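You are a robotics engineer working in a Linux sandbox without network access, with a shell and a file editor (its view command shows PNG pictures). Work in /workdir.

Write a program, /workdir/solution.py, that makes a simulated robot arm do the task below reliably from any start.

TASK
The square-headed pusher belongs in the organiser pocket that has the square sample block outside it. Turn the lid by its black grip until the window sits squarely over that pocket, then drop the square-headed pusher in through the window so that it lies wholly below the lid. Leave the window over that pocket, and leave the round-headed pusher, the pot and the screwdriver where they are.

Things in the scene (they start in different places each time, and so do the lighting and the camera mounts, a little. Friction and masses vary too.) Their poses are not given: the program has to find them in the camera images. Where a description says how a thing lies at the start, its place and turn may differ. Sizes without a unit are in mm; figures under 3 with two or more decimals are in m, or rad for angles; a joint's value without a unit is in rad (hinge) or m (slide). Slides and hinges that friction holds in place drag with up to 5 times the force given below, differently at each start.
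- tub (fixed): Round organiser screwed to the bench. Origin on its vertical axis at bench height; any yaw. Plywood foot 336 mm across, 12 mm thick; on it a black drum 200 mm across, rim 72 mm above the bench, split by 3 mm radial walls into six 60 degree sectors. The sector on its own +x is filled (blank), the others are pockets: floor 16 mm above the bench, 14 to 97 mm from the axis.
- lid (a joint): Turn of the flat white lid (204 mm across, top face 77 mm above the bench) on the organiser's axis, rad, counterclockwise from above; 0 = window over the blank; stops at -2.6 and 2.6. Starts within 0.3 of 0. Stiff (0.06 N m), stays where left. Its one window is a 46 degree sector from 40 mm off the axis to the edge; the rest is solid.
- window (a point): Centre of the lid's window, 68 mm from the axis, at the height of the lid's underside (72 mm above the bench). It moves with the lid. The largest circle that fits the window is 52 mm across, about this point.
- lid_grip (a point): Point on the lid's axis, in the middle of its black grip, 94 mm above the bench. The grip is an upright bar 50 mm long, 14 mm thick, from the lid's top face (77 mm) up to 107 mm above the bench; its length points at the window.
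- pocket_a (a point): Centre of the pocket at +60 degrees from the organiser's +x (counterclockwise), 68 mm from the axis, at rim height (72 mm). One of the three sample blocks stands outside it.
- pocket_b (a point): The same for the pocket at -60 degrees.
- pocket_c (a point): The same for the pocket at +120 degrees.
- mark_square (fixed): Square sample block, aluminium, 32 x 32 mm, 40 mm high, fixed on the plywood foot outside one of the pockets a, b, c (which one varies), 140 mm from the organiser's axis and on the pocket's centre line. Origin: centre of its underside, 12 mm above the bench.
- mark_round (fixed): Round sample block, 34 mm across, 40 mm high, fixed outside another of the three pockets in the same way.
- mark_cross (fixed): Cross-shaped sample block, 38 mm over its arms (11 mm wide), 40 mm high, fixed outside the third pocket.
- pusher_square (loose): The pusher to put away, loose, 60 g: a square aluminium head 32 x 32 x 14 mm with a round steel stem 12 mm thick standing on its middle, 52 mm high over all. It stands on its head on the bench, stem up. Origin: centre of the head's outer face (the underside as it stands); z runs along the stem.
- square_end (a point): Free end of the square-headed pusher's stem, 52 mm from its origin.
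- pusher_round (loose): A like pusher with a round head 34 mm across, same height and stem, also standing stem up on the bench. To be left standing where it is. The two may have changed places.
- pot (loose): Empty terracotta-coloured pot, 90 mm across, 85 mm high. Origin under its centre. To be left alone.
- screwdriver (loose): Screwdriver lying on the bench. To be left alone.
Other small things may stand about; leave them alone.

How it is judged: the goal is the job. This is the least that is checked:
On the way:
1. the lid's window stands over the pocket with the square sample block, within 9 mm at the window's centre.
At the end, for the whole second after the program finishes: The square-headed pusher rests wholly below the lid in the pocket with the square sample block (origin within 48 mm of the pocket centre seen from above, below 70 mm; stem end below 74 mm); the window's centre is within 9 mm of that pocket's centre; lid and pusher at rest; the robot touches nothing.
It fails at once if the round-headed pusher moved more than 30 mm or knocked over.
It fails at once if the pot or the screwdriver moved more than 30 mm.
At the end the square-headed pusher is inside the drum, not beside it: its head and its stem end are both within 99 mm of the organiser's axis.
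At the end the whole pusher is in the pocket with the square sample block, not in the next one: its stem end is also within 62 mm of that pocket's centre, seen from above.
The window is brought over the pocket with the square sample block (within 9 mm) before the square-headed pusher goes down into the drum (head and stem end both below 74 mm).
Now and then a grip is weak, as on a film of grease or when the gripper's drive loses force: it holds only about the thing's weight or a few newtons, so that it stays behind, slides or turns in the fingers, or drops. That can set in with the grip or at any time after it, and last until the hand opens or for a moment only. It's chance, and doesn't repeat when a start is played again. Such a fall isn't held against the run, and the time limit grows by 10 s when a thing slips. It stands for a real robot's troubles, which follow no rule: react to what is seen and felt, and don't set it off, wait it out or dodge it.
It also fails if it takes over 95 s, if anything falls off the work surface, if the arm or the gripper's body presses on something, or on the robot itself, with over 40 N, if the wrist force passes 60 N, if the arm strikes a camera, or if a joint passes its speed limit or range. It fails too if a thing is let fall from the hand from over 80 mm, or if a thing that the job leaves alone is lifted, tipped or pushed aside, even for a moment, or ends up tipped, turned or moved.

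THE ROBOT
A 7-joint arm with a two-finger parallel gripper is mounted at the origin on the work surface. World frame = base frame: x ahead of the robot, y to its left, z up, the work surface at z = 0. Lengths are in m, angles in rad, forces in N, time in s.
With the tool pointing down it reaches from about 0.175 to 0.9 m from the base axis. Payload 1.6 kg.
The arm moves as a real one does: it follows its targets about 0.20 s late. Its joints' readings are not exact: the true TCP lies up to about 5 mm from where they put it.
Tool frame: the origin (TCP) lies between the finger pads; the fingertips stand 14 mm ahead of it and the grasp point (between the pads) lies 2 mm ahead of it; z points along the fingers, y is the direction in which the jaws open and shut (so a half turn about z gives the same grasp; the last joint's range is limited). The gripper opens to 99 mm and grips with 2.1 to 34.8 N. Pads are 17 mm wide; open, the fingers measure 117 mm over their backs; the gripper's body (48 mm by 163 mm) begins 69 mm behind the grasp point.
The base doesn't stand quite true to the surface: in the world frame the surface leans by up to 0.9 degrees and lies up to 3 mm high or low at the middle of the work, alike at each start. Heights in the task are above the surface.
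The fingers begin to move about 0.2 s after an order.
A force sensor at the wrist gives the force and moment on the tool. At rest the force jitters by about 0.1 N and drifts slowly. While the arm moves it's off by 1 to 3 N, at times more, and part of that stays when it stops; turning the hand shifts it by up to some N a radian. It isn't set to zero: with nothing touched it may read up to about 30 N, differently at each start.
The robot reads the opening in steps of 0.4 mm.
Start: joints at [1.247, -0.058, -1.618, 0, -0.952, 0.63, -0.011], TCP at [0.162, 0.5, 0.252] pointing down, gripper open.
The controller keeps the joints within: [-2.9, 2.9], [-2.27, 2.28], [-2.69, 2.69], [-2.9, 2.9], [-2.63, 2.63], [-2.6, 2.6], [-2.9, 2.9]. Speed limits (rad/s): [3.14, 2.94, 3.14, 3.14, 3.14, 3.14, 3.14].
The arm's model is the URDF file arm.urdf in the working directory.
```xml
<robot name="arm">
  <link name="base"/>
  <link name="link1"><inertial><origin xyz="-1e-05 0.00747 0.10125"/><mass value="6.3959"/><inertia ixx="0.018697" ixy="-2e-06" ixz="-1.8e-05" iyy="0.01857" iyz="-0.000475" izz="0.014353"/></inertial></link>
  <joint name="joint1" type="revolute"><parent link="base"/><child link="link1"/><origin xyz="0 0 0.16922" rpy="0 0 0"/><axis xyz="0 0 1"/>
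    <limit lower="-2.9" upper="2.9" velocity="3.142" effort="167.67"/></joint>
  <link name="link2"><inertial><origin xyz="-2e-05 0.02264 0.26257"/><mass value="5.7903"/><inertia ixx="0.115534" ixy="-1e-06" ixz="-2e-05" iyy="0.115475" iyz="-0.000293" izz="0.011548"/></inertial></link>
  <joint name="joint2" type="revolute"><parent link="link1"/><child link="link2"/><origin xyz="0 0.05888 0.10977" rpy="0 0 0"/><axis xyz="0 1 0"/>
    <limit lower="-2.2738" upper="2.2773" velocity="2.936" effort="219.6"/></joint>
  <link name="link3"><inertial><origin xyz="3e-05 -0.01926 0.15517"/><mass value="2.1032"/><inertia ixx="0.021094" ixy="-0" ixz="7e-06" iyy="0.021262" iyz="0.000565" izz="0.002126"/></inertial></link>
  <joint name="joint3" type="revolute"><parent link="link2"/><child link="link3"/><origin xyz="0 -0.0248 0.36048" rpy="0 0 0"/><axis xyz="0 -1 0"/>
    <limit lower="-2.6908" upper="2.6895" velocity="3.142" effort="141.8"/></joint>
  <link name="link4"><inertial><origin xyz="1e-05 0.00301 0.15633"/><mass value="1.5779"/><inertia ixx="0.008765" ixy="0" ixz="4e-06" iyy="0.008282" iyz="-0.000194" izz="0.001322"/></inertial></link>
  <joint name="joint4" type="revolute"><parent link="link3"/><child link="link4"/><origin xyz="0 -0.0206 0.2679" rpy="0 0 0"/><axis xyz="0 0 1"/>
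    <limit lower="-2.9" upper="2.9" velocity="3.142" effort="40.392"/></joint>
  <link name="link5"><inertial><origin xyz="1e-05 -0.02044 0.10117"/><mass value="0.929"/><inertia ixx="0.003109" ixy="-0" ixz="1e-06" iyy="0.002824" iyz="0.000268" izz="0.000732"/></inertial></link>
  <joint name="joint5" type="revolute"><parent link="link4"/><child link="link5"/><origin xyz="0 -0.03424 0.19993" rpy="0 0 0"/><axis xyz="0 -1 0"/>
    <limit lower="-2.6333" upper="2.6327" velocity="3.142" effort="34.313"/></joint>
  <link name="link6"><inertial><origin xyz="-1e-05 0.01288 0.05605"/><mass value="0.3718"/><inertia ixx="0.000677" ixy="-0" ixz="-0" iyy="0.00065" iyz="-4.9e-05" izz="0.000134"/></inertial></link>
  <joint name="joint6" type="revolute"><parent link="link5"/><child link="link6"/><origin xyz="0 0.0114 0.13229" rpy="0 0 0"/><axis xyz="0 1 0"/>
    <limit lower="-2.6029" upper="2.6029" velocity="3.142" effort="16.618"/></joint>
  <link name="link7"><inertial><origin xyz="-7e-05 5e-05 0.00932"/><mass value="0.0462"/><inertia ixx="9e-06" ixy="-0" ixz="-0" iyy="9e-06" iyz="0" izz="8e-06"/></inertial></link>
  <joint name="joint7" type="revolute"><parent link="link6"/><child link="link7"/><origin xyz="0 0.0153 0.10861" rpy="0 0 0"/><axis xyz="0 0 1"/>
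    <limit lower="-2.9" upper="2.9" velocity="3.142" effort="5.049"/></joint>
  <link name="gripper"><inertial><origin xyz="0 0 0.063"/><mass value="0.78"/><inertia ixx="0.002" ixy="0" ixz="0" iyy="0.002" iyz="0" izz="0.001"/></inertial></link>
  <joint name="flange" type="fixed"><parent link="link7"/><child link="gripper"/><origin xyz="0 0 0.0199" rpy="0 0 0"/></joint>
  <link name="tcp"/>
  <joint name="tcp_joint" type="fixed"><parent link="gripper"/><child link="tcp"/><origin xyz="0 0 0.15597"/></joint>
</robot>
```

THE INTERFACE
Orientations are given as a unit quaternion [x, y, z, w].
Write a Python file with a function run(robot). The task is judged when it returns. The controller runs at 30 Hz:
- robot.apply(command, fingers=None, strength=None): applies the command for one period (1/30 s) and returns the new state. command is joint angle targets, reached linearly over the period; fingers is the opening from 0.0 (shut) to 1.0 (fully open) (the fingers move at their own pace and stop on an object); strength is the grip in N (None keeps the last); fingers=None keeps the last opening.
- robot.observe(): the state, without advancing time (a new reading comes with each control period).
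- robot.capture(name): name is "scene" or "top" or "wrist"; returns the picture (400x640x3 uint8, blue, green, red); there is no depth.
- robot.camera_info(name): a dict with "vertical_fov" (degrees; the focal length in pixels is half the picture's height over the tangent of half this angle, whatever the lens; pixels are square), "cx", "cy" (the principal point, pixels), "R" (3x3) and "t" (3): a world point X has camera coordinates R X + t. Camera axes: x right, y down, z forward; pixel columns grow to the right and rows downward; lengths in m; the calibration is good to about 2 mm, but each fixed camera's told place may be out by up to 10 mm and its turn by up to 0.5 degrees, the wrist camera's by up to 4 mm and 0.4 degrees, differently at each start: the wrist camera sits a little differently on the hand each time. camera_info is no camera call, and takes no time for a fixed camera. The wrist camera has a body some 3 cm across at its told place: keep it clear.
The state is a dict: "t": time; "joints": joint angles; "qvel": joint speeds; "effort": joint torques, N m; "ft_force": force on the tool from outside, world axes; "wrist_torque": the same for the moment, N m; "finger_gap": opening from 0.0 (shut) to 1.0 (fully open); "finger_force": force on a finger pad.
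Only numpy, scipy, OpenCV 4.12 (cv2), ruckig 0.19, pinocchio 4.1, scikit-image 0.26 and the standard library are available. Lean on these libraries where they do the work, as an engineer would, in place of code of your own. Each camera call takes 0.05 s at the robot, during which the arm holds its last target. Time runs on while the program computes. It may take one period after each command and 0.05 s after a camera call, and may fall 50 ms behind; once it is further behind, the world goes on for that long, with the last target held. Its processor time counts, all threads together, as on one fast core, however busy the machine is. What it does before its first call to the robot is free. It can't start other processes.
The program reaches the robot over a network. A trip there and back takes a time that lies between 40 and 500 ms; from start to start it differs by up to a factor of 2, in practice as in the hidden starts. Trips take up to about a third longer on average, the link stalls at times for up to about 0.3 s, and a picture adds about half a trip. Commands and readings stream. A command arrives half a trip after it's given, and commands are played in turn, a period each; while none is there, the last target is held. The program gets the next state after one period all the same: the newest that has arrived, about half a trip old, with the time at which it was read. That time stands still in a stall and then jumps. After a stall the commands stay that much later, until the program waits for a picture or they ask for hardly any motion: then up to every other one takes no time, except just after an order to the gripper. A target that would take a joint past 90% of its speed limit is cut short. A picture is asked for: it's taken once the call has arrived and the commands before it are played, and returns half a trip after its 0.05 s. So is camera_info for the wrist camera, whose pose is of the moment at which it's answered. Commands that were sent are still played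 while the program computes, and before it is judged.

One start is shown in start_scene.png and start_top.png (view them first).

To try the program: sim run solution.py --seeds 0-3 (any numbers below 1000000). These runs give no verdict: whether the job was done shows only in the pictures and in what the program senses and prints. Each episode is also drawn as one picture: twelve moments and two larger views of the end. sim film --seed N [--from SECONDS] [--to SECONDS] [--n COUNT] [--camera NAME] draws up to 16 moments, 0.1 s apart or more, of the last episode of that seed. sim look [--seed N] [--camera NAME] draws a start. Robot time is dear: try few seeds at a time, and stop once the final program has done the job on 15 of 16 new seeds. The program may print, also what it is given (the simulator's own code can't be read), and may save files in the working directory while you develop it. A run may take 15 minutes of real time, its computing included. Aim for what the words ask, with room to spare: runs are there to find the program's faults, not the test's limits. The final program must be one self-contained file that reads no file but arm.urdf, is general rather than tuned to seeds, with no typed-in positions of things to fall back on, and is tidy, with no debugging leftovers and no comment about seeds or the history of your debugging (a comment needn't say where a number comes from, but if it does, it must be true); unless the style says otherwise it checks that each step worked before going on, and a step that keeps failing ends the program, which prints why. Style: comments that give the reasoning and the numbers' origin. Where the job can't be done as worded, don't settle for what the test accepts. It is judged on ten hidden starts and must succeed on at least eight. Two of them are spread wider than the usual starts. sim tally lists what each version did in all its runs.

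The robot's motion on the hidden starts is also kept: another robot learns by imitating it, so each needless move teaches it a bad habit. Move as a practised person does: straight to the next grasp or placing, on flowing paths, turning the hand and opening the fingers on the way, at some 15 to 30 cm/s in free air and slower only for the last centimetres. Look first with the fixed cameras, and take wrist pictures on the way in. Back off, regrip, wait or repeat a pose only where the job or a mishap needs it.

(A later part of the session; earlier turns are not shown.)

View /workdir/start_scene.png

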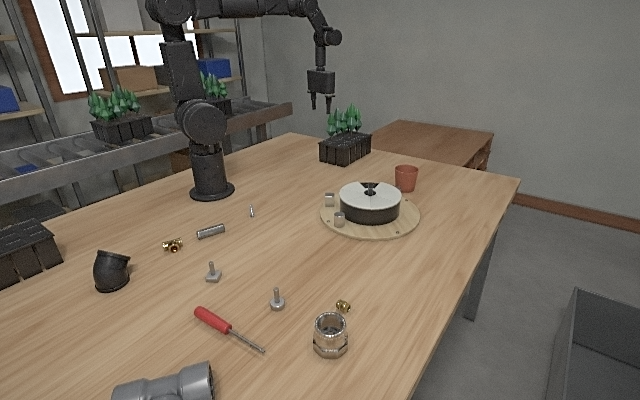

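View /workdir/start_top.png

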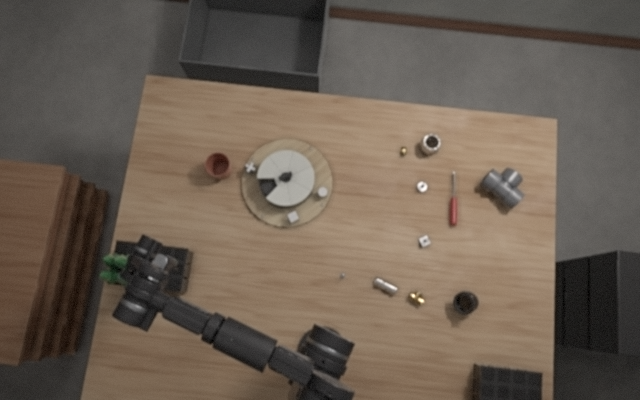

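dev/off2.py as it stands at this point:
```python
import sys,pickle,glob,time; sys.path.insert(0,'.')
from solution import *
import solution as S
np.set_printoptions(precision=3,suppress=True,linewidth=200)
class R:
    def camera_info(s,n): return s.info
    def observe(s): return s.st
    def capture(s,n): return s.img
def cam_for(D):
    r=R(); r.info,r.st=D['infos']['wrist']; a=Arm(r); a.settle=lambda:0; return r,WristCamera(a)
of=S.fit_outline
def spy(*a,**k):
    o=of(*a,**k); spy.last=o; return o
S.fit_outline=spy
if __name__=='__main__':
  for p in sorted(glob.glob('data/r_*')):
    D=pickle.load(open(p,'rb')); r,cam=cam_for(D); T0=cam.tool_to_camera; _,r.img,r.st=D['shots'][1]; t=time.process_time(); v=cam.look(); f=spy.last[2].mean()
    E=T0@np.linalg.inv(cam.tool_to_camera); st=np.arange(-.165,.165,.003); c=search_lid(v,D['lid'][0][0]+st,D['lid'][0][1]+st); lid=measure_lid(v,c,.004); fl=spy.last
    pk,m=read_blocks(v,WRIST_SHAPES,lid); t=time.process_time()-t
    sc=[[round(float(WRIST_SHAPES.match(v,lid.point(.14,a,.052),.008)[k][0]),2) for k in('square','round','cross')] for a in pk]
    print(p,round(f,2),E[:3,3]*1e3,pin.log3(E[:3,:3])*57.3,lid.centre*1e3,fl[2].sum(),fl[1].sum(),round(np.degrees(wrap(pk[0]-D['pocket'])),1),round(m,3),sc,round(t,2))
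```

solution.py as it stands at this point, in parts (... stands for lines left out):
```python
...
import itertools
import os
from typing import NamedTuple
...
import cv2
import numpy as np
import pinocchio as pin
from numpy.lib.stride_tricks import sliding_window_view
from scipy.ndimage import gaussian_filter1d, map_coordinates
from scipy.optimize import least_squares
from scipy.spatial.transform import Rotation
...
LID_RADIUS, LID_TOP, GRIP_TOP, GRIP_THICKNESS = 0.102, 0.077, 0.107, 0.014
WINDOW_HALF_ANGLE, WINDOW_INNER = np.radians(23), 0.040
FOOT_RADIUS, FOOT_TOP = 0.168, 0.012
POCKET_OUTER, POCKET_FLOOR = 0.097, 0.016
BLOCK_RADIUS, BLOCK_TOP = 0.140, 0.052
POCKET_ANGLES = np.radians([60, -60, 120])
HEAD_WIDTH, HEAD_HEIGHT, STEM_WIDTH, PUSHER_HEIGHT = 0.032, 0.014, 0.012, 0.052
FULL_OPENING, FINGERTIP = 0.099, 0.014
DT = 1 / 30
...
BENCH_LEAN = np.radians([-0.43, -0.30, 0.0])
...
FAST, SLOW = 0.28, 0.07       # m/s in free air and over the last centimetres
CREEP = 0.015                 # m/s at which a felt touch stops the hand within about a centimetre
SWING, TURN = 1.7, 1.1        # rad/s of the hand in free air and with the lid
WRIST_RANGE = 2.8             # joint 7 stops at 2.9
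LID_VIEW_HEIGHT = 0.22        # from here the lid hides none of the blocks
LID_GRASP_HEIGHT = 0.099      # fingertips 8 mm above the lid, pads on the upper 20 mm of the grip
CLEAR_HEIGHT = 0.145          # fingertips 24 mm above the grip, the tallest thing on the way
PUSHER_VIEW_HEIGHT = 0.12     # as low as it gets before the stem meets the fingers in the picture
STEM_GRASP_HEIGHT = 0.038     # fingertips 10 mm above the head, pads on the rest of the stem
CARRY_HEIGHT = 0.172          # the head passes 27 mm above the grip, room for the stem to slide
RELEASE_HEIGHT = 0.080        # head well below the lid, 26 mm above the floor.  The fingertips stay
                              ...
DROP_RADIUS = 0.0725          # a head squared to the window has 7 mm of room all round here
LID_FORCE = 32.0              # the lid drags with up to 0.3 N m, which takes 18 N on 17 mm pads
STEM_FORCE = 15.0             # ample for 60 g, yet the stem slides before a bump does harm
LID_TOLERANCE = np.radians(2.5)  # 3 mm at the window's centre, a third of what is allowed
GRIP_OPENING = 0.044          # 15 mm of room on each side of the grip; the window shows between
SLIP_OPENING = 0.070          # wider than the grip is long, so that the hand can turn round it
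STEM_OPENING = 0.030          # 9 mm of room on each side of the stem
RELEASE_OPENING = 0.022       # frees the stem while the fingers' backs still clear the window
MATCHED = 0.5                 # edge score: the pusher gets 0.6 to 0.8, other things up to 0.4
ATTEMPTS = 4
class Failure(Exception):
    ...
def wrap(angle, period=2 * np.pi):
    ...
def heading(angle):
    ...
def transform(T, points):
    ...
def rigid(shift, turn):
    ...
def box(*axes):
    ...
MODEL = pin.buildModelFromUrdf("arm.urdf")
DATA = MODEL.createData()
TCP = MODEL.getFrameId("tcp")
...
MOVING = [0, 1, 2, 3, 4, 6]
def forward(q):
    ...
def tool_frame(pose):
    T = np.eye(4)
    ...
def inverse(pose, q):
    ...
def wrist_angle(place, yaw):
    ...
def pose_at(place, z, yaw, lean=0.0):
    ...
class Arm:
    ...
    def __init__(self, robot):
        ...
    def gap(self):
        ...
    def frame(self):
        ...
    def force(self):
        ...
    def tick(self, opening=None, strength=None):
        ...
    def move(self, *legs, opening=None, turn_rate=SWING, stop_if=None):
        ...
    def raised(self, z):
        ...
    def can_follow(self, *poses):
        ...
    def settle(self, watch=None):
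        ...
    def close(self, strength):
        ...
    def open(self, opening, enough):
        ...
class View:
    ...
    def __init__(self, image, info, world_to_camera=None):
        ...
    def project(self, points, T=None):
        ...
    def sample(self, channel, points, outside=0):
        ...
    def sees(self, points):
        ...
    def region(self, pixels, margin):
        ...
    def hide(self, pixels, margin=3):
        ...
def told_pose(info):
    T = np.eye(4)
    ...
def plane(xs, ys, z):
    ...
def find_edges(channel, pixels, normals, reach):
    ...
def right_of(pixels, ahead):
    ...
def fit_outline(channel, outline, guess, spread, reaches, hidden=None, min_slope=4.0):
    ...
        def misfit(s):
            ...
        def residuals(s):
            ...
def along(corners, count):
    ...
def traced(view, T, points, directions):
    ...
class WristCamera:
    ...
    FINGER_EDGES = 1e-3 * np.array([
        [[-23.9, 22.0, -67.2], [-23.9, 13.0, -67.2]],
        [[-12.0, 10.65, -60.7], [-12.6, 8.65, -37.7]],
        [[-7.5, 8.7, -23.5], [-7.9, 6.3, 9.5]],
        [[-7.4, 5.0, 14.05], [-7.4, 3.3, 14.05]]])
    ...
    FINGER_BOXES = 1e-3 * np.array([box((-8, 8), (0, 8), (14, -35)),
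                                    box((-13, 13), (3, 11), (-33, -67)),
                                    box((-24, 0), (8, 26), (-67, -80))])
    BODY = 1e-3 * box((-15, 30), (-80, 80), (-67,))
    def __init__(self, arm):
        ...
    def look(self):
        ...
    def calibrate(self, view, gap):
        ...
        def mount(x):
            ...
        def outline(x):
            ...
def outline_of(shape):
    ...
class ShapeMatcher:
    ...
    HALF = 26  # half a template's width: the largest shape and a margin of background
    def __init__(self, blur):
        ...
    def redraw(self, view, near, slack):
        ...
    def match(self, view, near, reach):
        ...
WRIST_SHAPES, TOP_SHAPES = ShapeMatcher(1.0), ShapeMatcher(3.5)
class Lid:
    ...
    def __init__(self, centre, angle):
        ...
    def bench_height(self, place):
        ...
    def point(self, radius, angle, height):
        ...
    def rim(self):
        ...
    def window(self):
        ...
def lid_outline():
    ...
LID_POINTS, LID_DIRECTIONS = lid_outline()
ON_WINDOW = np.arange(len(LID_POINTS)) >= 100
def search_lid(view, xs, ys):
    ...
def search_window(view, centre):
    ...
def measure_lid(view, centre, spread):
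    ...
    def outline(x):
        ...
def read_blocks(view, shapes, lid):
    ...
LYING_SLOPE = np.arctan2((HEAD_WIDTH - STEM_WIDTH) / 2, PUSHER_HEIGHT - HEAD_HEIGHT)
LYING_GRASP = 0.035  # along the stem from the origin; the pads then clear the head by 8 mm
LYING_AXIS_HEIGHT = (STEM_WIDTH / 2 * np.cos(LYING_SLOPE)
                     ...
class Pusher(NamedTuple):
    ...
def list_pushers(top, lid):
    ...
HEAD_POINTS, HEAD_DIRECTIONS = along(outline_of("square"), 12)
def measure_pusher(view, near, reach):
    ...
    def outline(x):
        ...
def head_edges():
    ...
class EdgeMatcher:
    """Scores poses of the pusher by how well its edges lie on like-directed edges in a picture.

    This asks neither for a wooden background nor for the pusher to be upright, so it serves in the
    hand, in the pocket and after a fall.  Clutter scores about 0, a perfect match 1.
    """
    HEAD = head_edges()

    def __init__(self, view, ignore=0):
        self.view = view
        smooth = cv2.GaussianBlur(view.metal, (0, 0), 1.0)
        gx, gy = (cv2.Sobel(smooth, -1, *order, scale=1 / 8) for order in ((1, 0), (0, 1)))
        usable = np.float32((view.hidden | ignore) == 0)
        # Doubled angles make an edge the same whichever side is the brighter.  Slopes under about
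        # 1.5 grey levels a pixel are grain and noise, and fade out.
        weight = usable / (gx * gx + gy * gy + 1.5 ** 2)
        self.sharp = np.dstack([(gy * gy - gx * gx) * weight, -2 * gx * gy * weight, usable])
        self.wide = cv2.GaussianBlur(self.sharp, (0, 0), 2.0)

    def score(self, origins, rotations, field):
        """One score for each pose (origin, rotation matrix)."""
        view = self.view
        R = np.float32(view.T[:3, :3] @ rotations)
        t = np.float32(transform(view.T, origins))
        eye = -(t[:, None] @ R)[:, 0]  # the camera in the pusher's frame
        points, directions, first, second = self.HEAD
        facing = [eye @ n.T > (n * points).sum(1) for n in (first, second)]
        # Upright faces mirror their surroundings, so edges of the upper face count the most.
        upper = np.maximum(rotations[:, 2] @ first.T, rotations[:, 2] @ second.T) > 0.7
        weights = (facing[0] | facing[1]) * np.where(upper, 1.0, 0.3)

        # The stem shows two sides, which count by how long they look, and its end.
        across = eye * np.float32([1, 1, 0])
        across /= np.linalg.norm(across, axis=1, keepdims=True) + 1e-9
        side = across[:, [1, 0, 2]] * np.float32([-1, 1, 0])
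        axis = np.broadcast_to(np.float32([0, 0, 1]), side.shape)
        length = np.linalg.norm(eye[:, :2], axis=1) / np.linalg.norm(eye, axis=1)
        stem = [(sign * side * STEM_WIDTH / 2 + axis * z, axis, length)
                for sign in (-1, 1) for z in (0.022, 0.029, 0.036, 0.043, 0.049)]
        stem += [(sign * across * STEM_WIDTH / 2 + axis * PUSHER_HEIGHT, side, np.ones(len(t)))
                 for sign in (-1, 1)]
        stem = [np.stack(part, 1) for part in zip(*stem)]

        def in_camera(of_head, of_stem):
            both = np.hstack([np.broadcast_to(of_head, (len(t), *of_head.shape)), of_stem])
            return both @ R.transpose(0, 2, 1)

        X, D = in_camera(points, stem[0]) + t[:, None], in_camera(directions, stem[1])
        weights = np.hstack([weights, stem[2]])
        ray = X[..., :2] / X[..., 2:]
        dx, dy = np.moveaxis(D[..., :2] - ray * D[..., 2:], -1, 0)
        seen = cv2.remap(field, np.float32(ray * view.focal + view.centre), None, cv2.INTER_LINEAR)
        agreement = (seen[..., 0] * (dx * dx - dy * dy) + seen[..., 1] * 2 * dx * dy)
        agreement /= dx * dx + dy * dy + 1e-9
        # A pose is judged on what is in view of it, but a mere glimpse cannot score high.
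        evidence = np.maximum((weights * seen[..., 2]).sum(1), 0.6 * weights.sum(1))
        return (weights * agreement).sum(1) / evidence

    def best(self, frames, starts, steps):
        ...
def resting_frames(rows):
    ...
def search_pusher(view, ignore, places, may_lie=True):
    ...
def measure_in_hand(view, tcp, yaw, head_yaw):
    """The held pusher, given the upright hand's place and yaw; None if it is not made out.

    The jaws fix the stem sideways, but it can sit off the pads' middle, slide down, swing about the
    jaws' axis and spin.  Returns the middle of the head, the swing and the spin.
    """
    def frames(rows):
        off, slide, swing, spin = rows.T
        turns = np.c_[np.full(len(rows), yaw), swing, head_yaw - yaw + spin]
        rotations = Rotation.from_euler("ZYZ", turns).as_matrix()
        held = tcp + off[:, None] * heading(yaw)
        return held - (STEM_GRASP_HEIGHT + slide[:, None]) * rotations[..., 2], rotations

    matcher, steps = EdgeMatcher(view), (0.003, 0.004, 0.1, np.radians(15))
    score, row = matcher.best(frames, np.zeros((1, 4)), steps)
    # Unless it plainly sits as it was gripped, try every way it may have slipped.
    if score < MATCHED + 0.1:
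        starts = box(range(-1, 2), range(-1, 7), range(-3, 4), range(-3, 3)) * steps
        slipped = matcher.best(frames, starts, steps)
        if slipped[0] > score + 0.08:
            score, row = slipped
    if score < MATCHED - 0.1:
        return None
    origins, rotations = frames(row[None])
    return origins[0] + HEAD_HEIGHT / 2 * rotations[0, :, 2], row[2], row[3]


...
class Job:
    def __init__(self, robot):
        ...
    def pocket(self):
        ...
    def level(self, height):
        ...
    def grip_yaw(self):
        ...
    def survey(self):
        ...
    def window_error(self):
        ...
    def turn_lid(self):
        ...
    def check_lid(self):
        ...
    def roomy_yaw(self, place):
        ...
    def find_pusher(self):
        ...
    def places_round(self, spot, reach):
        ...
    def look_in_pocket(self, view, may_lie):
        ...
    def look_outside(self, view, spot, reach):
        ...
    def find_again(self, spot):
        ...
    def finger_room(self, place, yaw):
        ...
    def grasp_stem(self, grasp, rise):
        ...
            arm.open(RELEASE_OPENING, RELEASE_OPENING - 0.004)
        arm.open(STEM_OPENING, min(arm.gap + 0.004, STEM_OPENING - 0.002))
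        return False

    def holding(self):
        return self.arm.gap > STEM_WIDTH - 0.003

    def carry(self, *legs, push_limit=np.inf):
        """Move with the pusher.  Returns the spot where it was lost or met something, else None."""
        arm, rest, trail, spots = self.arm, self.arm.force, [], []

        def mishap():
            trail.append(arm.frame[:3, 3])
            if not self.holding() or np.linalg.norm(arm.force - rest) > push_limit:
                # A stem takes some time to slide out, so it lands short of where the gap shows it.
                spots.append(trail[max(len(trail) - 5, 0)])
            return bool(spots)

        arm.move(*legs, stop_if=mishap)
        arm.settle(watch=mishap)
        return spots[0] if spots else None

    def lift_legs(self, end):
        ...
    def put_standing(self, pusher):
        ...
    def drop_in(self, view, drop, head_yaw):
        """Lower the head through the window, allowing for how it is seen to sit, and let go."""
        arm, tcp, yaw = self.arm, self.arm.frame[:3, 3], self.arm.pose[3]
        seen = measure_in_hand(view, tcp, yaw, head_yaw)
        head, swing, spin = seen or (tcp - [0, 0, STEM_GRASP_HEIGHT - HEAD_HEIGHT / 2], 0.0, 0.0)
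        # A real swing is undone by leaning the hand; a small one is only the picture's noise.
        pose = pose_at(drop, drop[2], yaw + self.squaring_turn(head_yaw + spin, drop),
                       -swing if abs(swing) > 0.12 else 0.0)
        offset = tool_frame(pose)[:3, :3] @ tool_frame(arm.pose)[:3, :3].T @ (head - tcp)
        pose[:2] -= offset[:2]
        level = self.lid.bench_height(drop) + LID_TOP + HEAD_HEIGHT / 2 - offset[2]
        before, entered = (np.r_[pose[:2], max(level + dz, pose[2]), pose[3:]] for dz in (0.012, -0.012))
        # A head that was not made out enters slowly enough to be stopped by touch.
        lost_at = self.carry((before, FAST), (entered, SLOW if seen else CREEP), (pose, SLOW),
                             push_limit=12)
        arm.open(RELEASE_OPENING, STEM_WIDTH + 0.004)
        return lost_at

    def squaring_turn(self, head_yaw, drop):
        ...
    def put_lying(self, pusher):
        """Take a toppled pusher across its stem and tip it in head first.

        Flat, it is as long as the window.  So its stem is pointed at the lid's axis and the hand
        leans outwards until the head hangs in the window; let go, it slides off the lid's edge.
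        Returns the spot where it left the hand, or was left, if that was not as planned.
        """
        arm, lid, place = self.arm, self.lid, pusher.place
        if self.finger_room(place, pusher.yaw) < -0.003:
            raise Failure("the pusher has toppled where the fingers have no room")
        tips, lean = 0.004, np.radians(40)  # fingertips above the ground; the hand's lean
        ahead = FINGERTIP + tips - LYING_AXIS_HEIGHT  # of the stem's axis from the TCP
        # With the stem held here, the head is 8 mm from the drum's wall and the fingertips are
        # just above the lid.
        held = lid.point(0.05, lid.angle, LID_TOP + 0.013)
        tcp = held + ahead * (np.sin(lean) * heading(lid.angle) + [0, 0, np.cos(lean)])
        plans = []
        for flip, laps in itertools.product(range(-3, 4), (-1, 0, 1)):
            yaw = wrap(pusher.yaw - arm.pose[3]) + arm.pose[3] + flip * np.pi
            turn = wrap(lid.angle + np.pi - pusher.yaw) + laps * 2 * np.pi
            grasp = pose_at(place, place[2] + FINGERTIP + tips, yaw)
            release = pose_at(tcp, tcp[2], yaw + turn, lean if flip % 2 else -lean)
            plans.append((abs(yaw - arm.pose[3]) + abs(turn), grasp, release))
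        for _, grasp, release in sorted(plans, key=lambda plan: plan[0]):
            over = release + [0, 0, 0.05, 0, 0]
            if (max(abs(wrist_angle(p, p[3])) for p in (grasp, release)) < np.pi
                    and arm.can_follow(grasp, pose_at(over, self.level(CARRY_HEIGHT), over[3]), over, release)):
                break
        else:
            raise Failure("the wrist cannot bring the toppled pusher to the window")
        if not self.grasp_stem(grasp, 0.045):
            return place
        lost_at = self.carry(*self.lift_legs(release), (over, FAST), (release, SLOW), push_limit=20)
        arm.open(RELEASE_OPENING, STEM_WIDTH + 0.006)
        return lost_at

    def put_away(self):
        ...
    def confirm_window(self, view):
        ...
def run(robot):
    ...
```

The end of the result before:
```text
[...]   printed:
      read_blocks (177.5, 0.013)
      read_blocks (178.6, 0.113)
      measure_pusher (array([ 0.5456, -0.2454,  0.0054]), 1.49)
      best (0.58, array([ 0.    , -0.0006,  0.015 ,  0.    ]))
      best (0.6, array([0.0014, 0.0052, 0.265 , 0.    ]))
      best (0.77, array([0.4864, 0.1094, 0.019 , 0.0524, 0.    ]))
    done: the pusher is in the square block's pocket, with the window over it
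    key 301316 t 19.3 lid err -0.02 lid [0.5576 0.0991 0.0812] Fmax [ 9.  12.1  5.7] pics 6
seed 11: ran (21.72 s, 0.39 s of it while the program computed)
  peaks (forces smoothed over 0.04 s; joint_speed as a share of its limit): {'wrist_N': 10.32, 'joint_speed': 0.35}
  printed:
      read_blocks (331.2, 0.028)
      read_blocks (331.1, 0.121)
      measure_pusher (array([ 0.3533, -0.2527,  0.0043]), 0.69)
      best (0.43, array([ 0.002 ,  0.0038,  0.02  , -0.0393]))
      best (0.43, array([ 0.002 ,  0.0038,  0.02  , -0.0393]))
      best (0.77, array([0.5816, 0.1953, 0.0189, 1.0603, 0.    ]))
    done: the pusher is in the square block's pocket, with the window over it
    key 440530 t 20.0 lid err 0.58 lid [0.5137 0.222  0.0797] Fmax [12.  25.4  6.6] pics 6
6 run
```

```bash
cd /workdir; cat > dev/hand.py <<'E'
import sys; sys.path.insert(0,'dev')
from off2 import *
rows=[]
for k in '826896 225796 611478 708294 301316 440530'.split():
    D=pickle.load(open(f'data/r_{k}.pkl','rb')); r,cam=cam_for(D); cam.tool_to_camera=D['mount']; cam.calibrated=True
    _,r.img,r.st=D['shots'][4]; v=cam.look(); T=cam.arm.frame; yaw=np.arctan2(T[1,0],T[0,0])
    im=cv2.resize(r.img[190:310,250:390],None,fx=4,fy=4,interpolation=cv2.INTER_CUBIC); im2=im.copy()
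    P=transform(rigid(T[:3,3]-[0,0,.038],[0,0,D['lid'][1]]),np.vstack([EdgeMatcher.HEAD[0],.006*heading(np.arange(0,6.3,.6))+[0,0,.052]]))
    for u in v.project(P): cv2.circle(im2,tuple(((u-[250,190]+.5)*4).astype(int)),2,(0,0,255),-1)
    m=cv2.resize(np.clip(v.metal*2.5,0,255).astype(np.uint8)[190:310,250:390]*(1-v.hidden[190:310,250:390]),None,fx=4,fy=4)
    rows.append(np.vstack([im2,cv2.cvtColor(m,cv2.COLOR_GRAY2BGR)]))
cv2.imwrite('/tmp/a.png',np.vstack([np.hstack(rows[:3]),np.hstack(rows[3:])]))
E
python3 dev/hand.py
```

View /tmp/a.png

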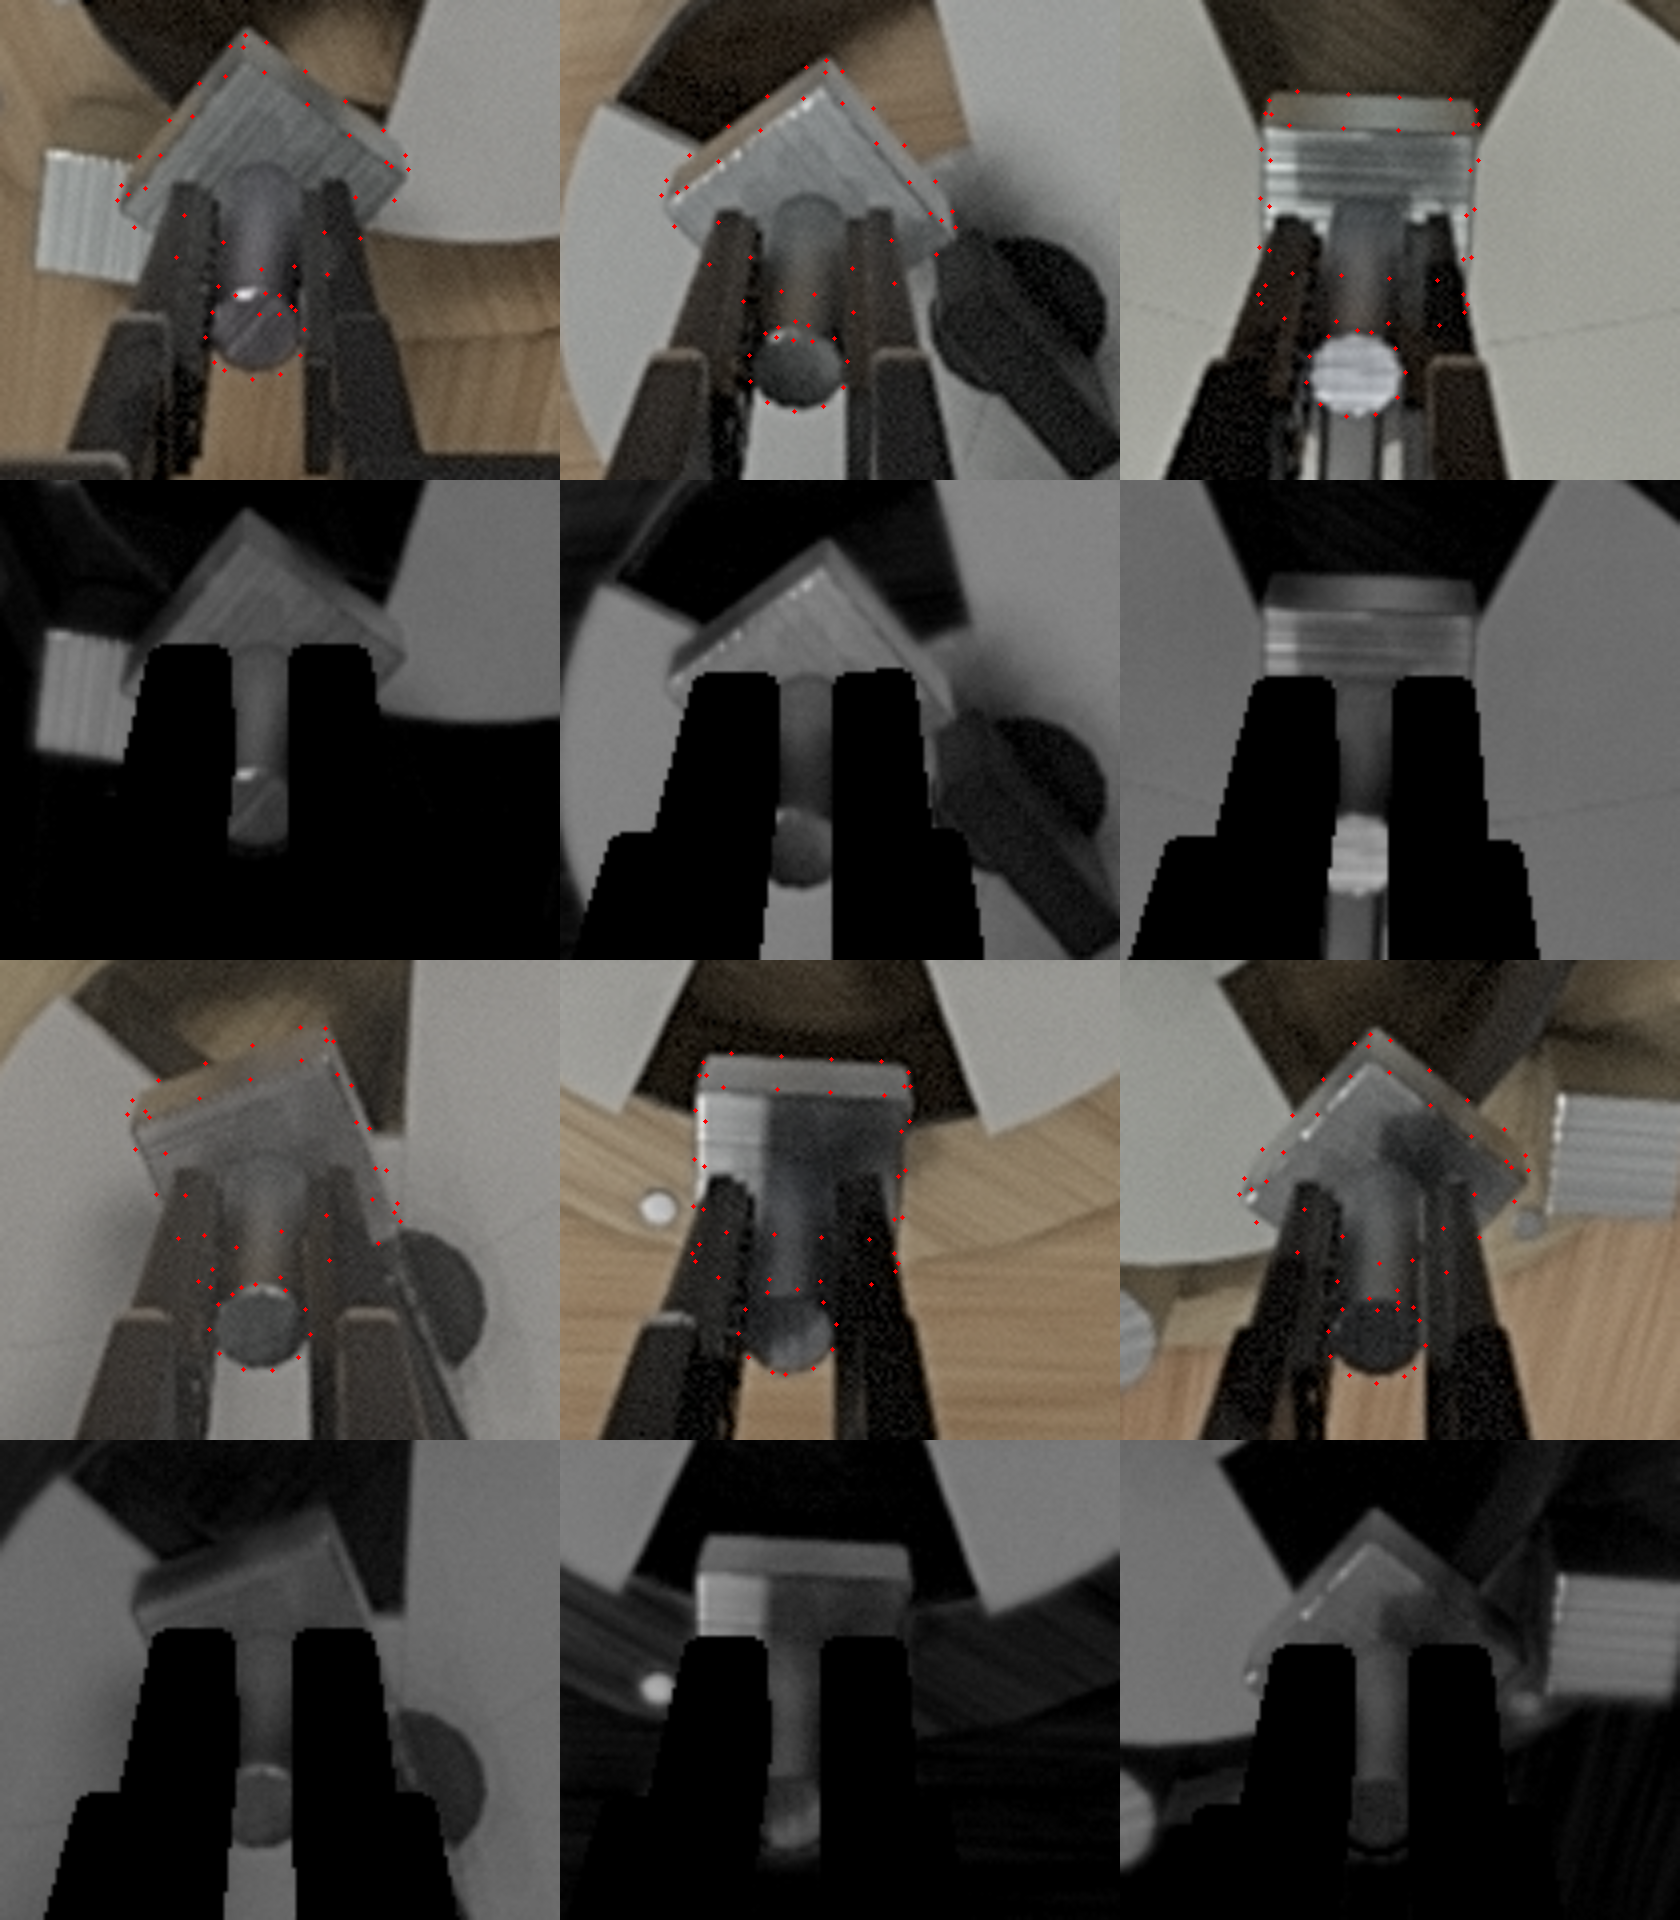

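```bash
cd /workdir; python3 - <<'E'
s=open('solution.py').read()
def rep(a,b,n=1):
    global s
    assert s.count(a)>=1,a
    s=s.replace(a,b)
def between(a,b,new):
    global s
    i=s.index(a); j=s.index(b,i); s=s[:i]+new+s[j:]
between("    def __init__(self, view, ignore=0):","        self.wide =",'''    def __init__(self, view, ignore=0, expected=0.6):
        """`expected` is the share of the edges that must be in view for a full score."""
        self.view, self.expected = view, expected
        # Metal parts the pusher from wood; brightness also parts its faces from each other and
        # from the lid, but brings the wood's grain with it, so it counts for less.
        smooth = cv2.GaussianBlur(np.dstack([view.metal, 0.25 * view.image[..., 1]]), (0, 0), 1.0)
        gx, gy = (cv2.Sobel(smooth, -1, *order, scale=1 / 8) for order in ((1, 0), (0, 1)))
        xx, yy, xy = (product[..., 0] + product[..., 1] for product in (gx * gx, gy * gy, gx * gy))
        usable = np.float32((view.hidden | ignore) == 0)
        # Doubled angles make an edge the same whichever side is the brighter.  Slopes under about
        # 1.5 grey levels a pixel are grain and noise, and fade out.
        weight = usable / (xx + yy + 1.5 ** 2)
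        self.sharp = np.dstack([(yy - xx) * weight, -2 * xy * weight, usable])
''')
rep("0.6 * weights.sum(1))","self.expected * weights.sum(1))")
between("        stem += [(sign * across","        stem = [np.stack",'''        for angle in np.radians([-30, 0, 30, 150, 180, 210]):
            c, s = np.float32([np.cos(angle), np.sin(angle)])
            stem.append(((c * across + s * side) * STEM_WIDTH / 2 + axis * PUSHER_HEIGHT,
                         c * side - s * across, np.full(len(t), 0.7)))
''')
rep("    matcher, steps = EdgeMatcher(view), (0.003, 0.004, 0.1, np.radians(15))","    matcher = EdgeMatcher(view, expected=0.45)  # the fingers hide about half of it\n    steps = (0.003, 0.004, 0.1, np.radians(15))")
rep('''    def carry(self, *legs, push_limit=np.inf):
        """Move with the pusher.  Returns the spot where it was lost or met something, else None."""
''','''    def carry(self, *legs, feel_below=-np.inf):
        """Move with the pusher.  Returns the spot where it was lost or met something, else None.

        Touch is heeded only below the given height, from where it is safe to let go.
        """
''')
rep('''            if not self.holding() or np.linalg.norm(arm.force - rest) > push_limit:
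''','''            # Motion alone upsets the sensor by up to 3 N, at times more; the stem slides at 20 or so.
            touched = trail[-1][2] < feel_below and np.linalg.norm(arm.force - rest) > 14
            if touched or not self.holding():
''')
rep("push_limit=12)","feel_below=before[2])")
rep(", push_limit=20)",")")
open('solution.py','w').write(s)
E
cat > dev/hand2.py <<'E'
import sys; sys.path.insert(0,'dev')
from off2 import *
ob=EdgeMatcher.best
def b(*a): o=ob(*a); print(round(o[0],2),o[1][:4]*[1e3,1e3,1,1],end=' | '); return o
def view(D,i):
    r,cam=cam_for(D); cam.tool_to_camera=D['mount']; cam.calibrated=True; _,r.img,r.st=D['shots'][i]; return cam.look(),cam.arm
for p in sorted(glob.glob('data/r_*')):
    D=pickle.load(open(p,'rb')); j=Job.__new__(Job); j.lid=Lid(*D['lid']); j.bystanders=[]; j.blocks=D['pocket']+np.radians([0,60,-60,120,-120,180]); print(p[5:-4],end=' ')
    for i in range(3,len(D['shots'])):
        v,a=view(D,i); T=a.frame; t=time.process_time()
        if abs(a.gap-.0115)<.001:
            EdgeMatcher.best=b; S.MATCHED=2; measure_in_hand(v,T[:3,3],np.arctan2(T[1,0],T[0,0]),D['lid'][1]); EdgeMatcher.best=ob
            print('empty',round(j.look_in_pocket(v,True),2),end=' ')
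        elif i==len(D['shots'])-1: print('pocket',round(j.look_in_pocket(v,False),2),'out',round(j.look_outside(v,j.lid.point(.07,j.lid.angle,0),.1)[0],2),end=' ')
        else:
            sc,P=j.look_outside(v,T[:3,3],.11); print('bench',round(sc,2),P.lying,end=' ')
            j.bystanders=[P.place+[d,e,0] for d in(-.02,0,.02) for e in(-.02,0,.02)]; print('2nd',round(j.look_outside(v,T[:3,3],.2)[0],2),end=' '); j.bystanders=[]
    print()
E
python3 dev/hand2.py
```

```text
r_225796 bench 0.74 False 2nd 0.53 0.64 [0.9   1.2   0.015 0.039] | 0.64 [1.05  1.4   0.015 0.039] | empty 0.55 pocket 0.78 out 0.48 
r_240598 bench 0.68 False 2nd 0.59 bench 0.79 False 2nd 0.46 0.71 [ 1.05   1.4   -0.015 -0.039] | 0.72 [ 0.45   1.4   -0.035 -0.039] | empty 0.37 pocket 0.8 out 0.4 
r_271170 bench 0.72 False 2nd 0.38 bench 0.67 False 2nd 0.4 bench 0.71 False 2nd 0.44 0.76 [-1.95   2.    -0.035  0.079] | 0.76 [-1.95   2.    -0.035  0.079] | empty 0.53 pocket 0.68 out 0.38 
r_301316 bench 0.8 False 2nd 0.55 0.77 [1.5   1.4   0.035 0.   ] | 0.77 [1.5   1.4   0.035 0.   ] | empty 0.31 pocket 0.8 out 0.42 
r_301317 bench 0.77 False 2nd 0.56 bench 0.48 True 2nd 0.37 bench 0.55 True 2nd 0.47 pocket 0.71 out 0.38 
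r_440530 bench 0.78 False 2nd 0.44 0.5 [ 1.95   3.2    0.035 -0.039] | 0.51 [ 4.05   6.6    0.05  -0.013] | empty 0.44 pocket 0.8 out 0.42 
r_523924 bench 0.87 False 2nd 0.46 pocket 0.0 out 0.11 
r_611478 bench 0.82 False 2nd 0.62 0.7 [1.35  1.8   0.015 0.   ] | 0.7 [1.65  2.8   0.005 0.   ] | empty 0.42 pocket 0.84 out 0.39 
r_708294 bench 0.82 False 2nd 0.41 0.61 [ 1.05   1.4   -0.03  -0.039] | 0.63 [ 1.65   2.8   -0.035 -0.052] | empty 0.43 pocket 0.73 out 0.39 
r_776523 bench 0.72 False 2nd 0.61 0.58 [ 0.6   -1.8   -0.005  0.052] | 0.61 [4.05  4.8   0.035 0.052] | empty 0.42 pocket 0.74 out 0.43 
r_825827 bench 0.76 False 2nd 0.53 0.66 [-0.45 -0.6   0.    0.  ] | 0.66 [1.05  2.    0.005 0.   ] | empty 0.43 pocket 0.7 out 0.4 
r_826896 bench 0.82 False 2nd 0.55 0.61 [ 1.35   3.8   -0.02   0.039] | 0.62 [3.6   8.    0.02  0.039] | empty 0.42 pocket 0.74 out 0.43
```

```bash
cd /workdir; python3 - <<'E'
s=open('solution.py').read()
def rep(a,b,n=1):
    global s
    assert s.count(a)>=1,a
    s=s.replace(a,b)
rep('''ignore=0, expected=0.6):
        """`expected` is the share of the edges that must be in view for a full score."""''','''ignore=0, expected=0.6, brightness=0.0):
        """`expected` is the share of the edges that must be in view for a full score.

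        `brightness` weighs in plain light and dark, which parts the pusher's faces from each other
        better than metal does, but also brings in the wood's grain.
        """''')
rep('''        # Metal parts the pusher from wood; brightness also parts its faces from each other and
        # from the lid, but brings the wood's grain with it, so it counts for less.
        smooth = cv2.GaussianBlur(np.dstack([view.metal, 0.25 * view.image[..., 1]]), (0, 0), 1.0)''','''        smooth = cv2.GaussianBlur(np.dstack([view.metal, brightness * view.image[..., 1]]), (0, 0), 1.0)''')
rep("EdgeMatcher(view, expected=0.45)","EdgeMatcher(view, expected=0.45, brightness=0.25)")
rep("np.full(len(t), 0.7)","np.full(len(t), 0.5)")
open('solution.py','w').write(s)
E
python3 dev/hand2.py
```

```text
r_225796 bench 0.74 False 2nd 0.5 0.61 [0.45  0.6   0.015 0.039] | 0.63 [1.05  1.4   0.015 0.039] | empty 0.58 pocket 0.76 out 0.46 
r_240598 bench 0.66 False 2nd 0.55 bench 0.78 False 2nd 0.38 0.73 [ 1.05   1.4   -0.015 -0.039] | 0.74 [ 0.45   1.4   -0.035 -0.039] | empty 0.35 pocket 0.75 out 0.39 
r_271170 bench 0.72 False 2nd 0.36 bench 0.65 False 2nd 0.35 bench 0.71 False 2nd 0.38 0.79 [-2.4    2.    -0.05   0.079] | 0.79 [-2.4    2.    -0.05   0.079] | empty 0.5 pocket 0.65 out 0.34 
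r_301316 bench 0.78 False 2nd 0.51 0.77 [0.9  0.6  0.03 0.  ] | 0.78 [1.5   1.4   0.035 0.   ] | empty 0.35 pocket 0.78 out 0.39 
r_301317 bench 0.76 False 2nd 0.51 bench 0.48 True 2nd 0.38 bench 0.61 True 2nd 0.42 pocket 0.68 out 0.37 
r_440530 bench 0.78 False 2nd 0.44 0.5 [ 1.95   3.2    0.035 -0.039] | 0.51 [4.95  8.    0.065 0.   ] | empty 0.4 pocket 0.78 out 0.41 
r_523924 bench 0.86 False 2nd 0.42 pocket 0.0 out 0.11 
r_611478 bench 0.79 False 2nd 0.58 0.68 [1.35  1.8   0.015 0.   ] | 0.68 [1.65  2.8   0.005 0.   ] | empty 0.42 pocket 0.83 out 0.4 
r_708294 bench 0.8 False 2nd 0.41 0.6 [ 1.05   1.4   -0.03  -0.039] | 0.61 [ 1.65   2.8   -0.035 -0.052] | empty 0.45 pocket 0.69 out 0.4 
r_776523 bench 0.73 False 2nd 0.58 0.58 [ 0.6   -1.8   -0.005  0.052] | 0.61 [3.45  3.8   0.03  0.052] | empty 0.37 pocket 0.67 out 0.38 
r_825827 bench 0.76 False 2nd 0.47 0.67 [-0.45 -0.6   0.    0.  ] | 0.67 [1.05  2.    0.005 0.   ] | empty 0.4 pocket 0.67 out 0.38 
r_826896 bench 0.81 False 2nd 0.51 0.62 [ 1.35   3.8   -0.02   0.039] | 0.63 [3.45  8.    0.015 0.039] | empty 0.41 pocket 0.72 out 0.39
```

```bash
cd /workdir; cat > dev/ly.py <<'E'
import sys; sys.path.insert(0,'dev')
from off2 import *
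def view(D,i):
    r,cam=cam_for(D); cam.tool_to_camera=D['mount']; cam.calibrated=True; _,r.img,r.st=D['shots'][i]; return cam.look(),cam.arm
rows=[]
for k,i,reach,ex in[('301317',4,.11,0),('301317',5,.11,0),('611478',3,.2,1),('776523',3,.2,1),('240598',3,.2,1),('301317',3,.2,1)]:
    D=pickle.load(open(f'data/r_{k}.pkl','rb')); j=Job.__new__(Job); j.lid=Lid(*D['lid']); j.bystanders=[]; j.blocks=D['pocket']+np.radians([0,60,-60,120,-120,180])
    v,a=view(D,i); T=a.frame; sc,P=j.look_outside(v,T[:3,3],.11)
    if ex: j.bystanders=[P.place+[d,e,0] for d in(-.02,0,.02) for e in(-.02,0,.02)]; sc,P=j.look_outside(v,T[:3,3],.2)
    print(sc,P)
    o,R=resting_frames(np.r_[P.place,P.yaw,P.lying][None]); X=np.vstack([EdgeMatcher.HEAD[0],.006*heading(np.arange(0,6.3,.6))+[0,0,.052]])@R[0].T+o[0]
    U=v.project(X); c=np.maximum(U.mean(0).astype(int)-45,0)
    im=cv2.resize(D['shots'][i][1][c[1]:c[1]+90,c[0]:c[0]+90],(540,540),interpolation=cv2.INTER_CUBIC)
    m=cv2.cvtColor(cv2.resize(np.clip(v.metal*2.5+50,0,255).astype(np.uint8)[c[1]:c[1]+90,c[0]:c[0]+90],(540,540)),cv2.COLOR_GRAY2BGR)
    for u in U: cv2.circle(im,tuple(((u-c+.5)*6).astype(int)),2,(0,0,255),-1)
    rows.append(np.vstack([im,m]))
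cv2.imwrite('/tmp/a.png',cv2.resize(np.hstack(rows),None,fx=.6,fy=.6))
E
python3 dev/ly.py
```

View /tmp/a.png

```text
0.47753725776199324 Pusher(place=array([ 0.516, -0.121,  0.004]), yaw=np.float64(5.707226654021457), lying=True)
0.6094626268127331 Pusher(place=array([ 0.517, -0.122,  0.004]), yaw=np.float64(5.707226654021457), lying=True)
0.5809245689027628 Pusher(place=array([ 0.447, -0.208,  0.005]), yaw=np.float64(0.7068583470577035), lying=False)
0.5760422533189371 Pusher(place=array([ 0.658, -0.176,  0.006]), yaw=np.float64(1.557706357404939), lying=False)
0.545722761461457 Pusher(place=array([ 0.498, -0.221,  0.006]), yaw=np.float64(1.4268066635053642), lying=False)
0.5091038474920762 Pusher(place=array([ 0.415, -0.246,  0.005]), yaw=np.float64(1.08646745936647), lying=False)
```

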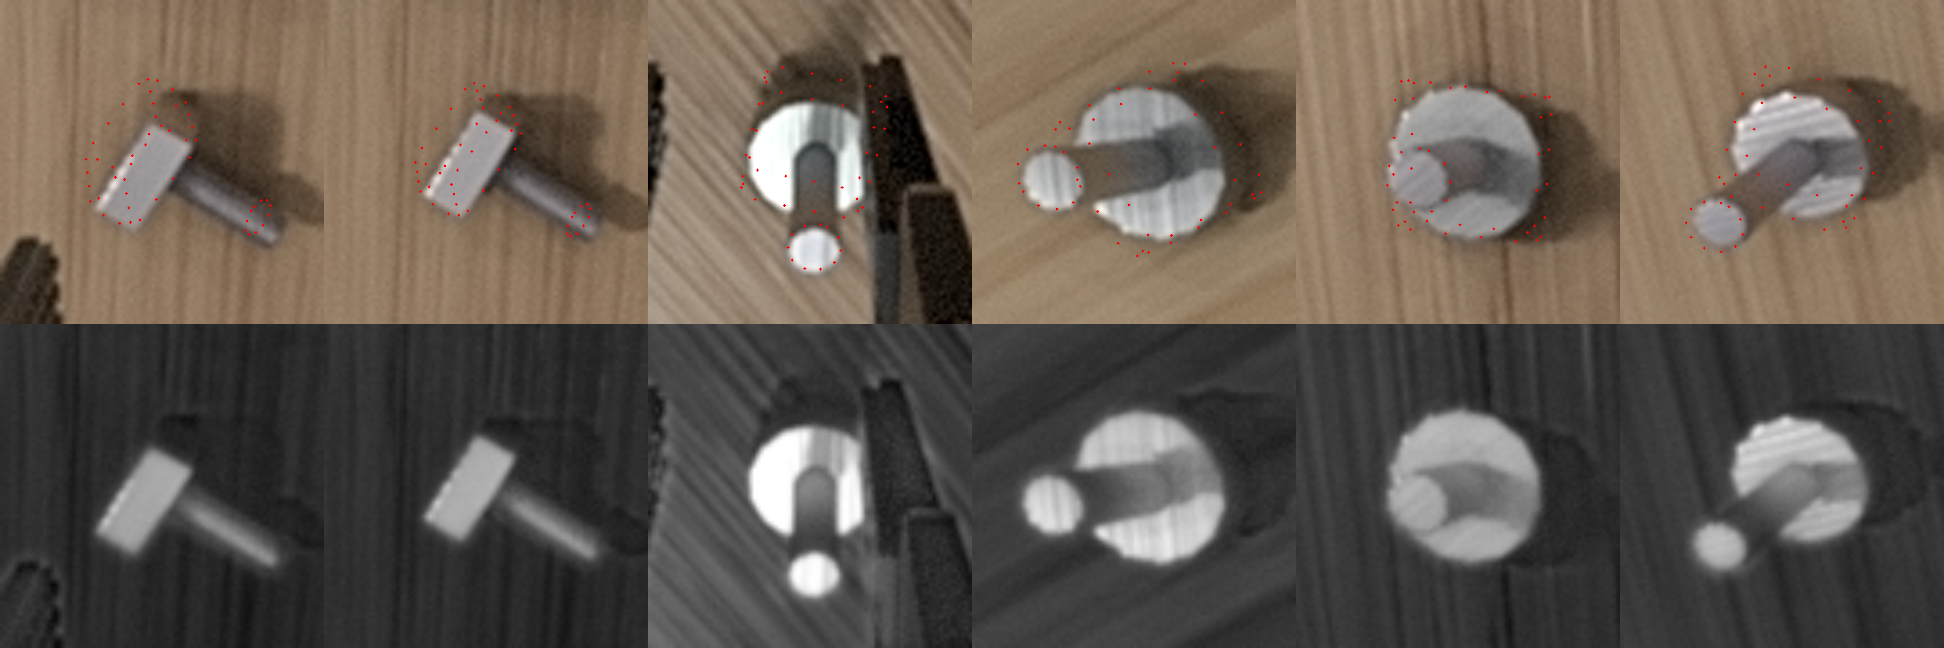

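```bash
cd /workdir; cat > dev/ly2.py <<'E'
exec(open('dev/ly.py').read().split('rows=[]')[0])
D=pickle.load(open(f'data/r_301317.pkl','rb'))
for i in(4,5):
  v,a=view(D,i)
  for br in (0,.25):
   m=EdgeMatcher(v,brightness=br)
   for sl in (0,7,14.7):
    S.LYING_SLOPE=np.radians(sl); S.LYING_AXIS_HEIGHT=.016 if sl==0 else .013 if sl==7 else .0101
    rows=box(np.arange(.507,.527,.001),np.arange(-.132,-.112,.001),(.0042,),np.arange(5.5,5.9,.04),(1,))
    sc=m.score(*resting_frames(rows),m.sharp); print(i,br,sl,sc.max().round(2),rows[sc.argmax()]*[1e3,1e3,1e3,1,1])
E
python3 dev/ly2.py
```

```text
4 0 0 0.71 [ 521.   -123.      4.2     5.78    1.  ]
4 0 7 0.62 [ 519.   -123.      4.2     5.74    1.  ]
4 0 14.7 0.48 [ 516.  -121.     4.2    5.7    1. ]
4 0.25 0 0.73 [ 521.   -123.      4.2     5.78    1.  ]
4 0.25 7 0.63 [ 519.   -122.      4.2     5.74    1.  ]
4 0.25 14.7 0.49 [ 516.  -121.     4.2    5.7    1. ]
5 0 0 0.75 [ 522.   -122.      4.2     5.78    1.  ]
5 0 7 0.69 [ 520.   -123.      4.2     5.74    1.  ]
5 0 14.7 0.6 [ 517.  -122.     4.2    5.7    1. ]
5 0.25 0 0.76 [ 522.   -122.      4.2     5.78    1.  ]
5 0.25 7 0.69 [ 520.   -123.      4.2     5.74    1.  ]
5 0.25 14.7 0.58 [ 517.  -122.     4.2    5.7    1. ]
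```

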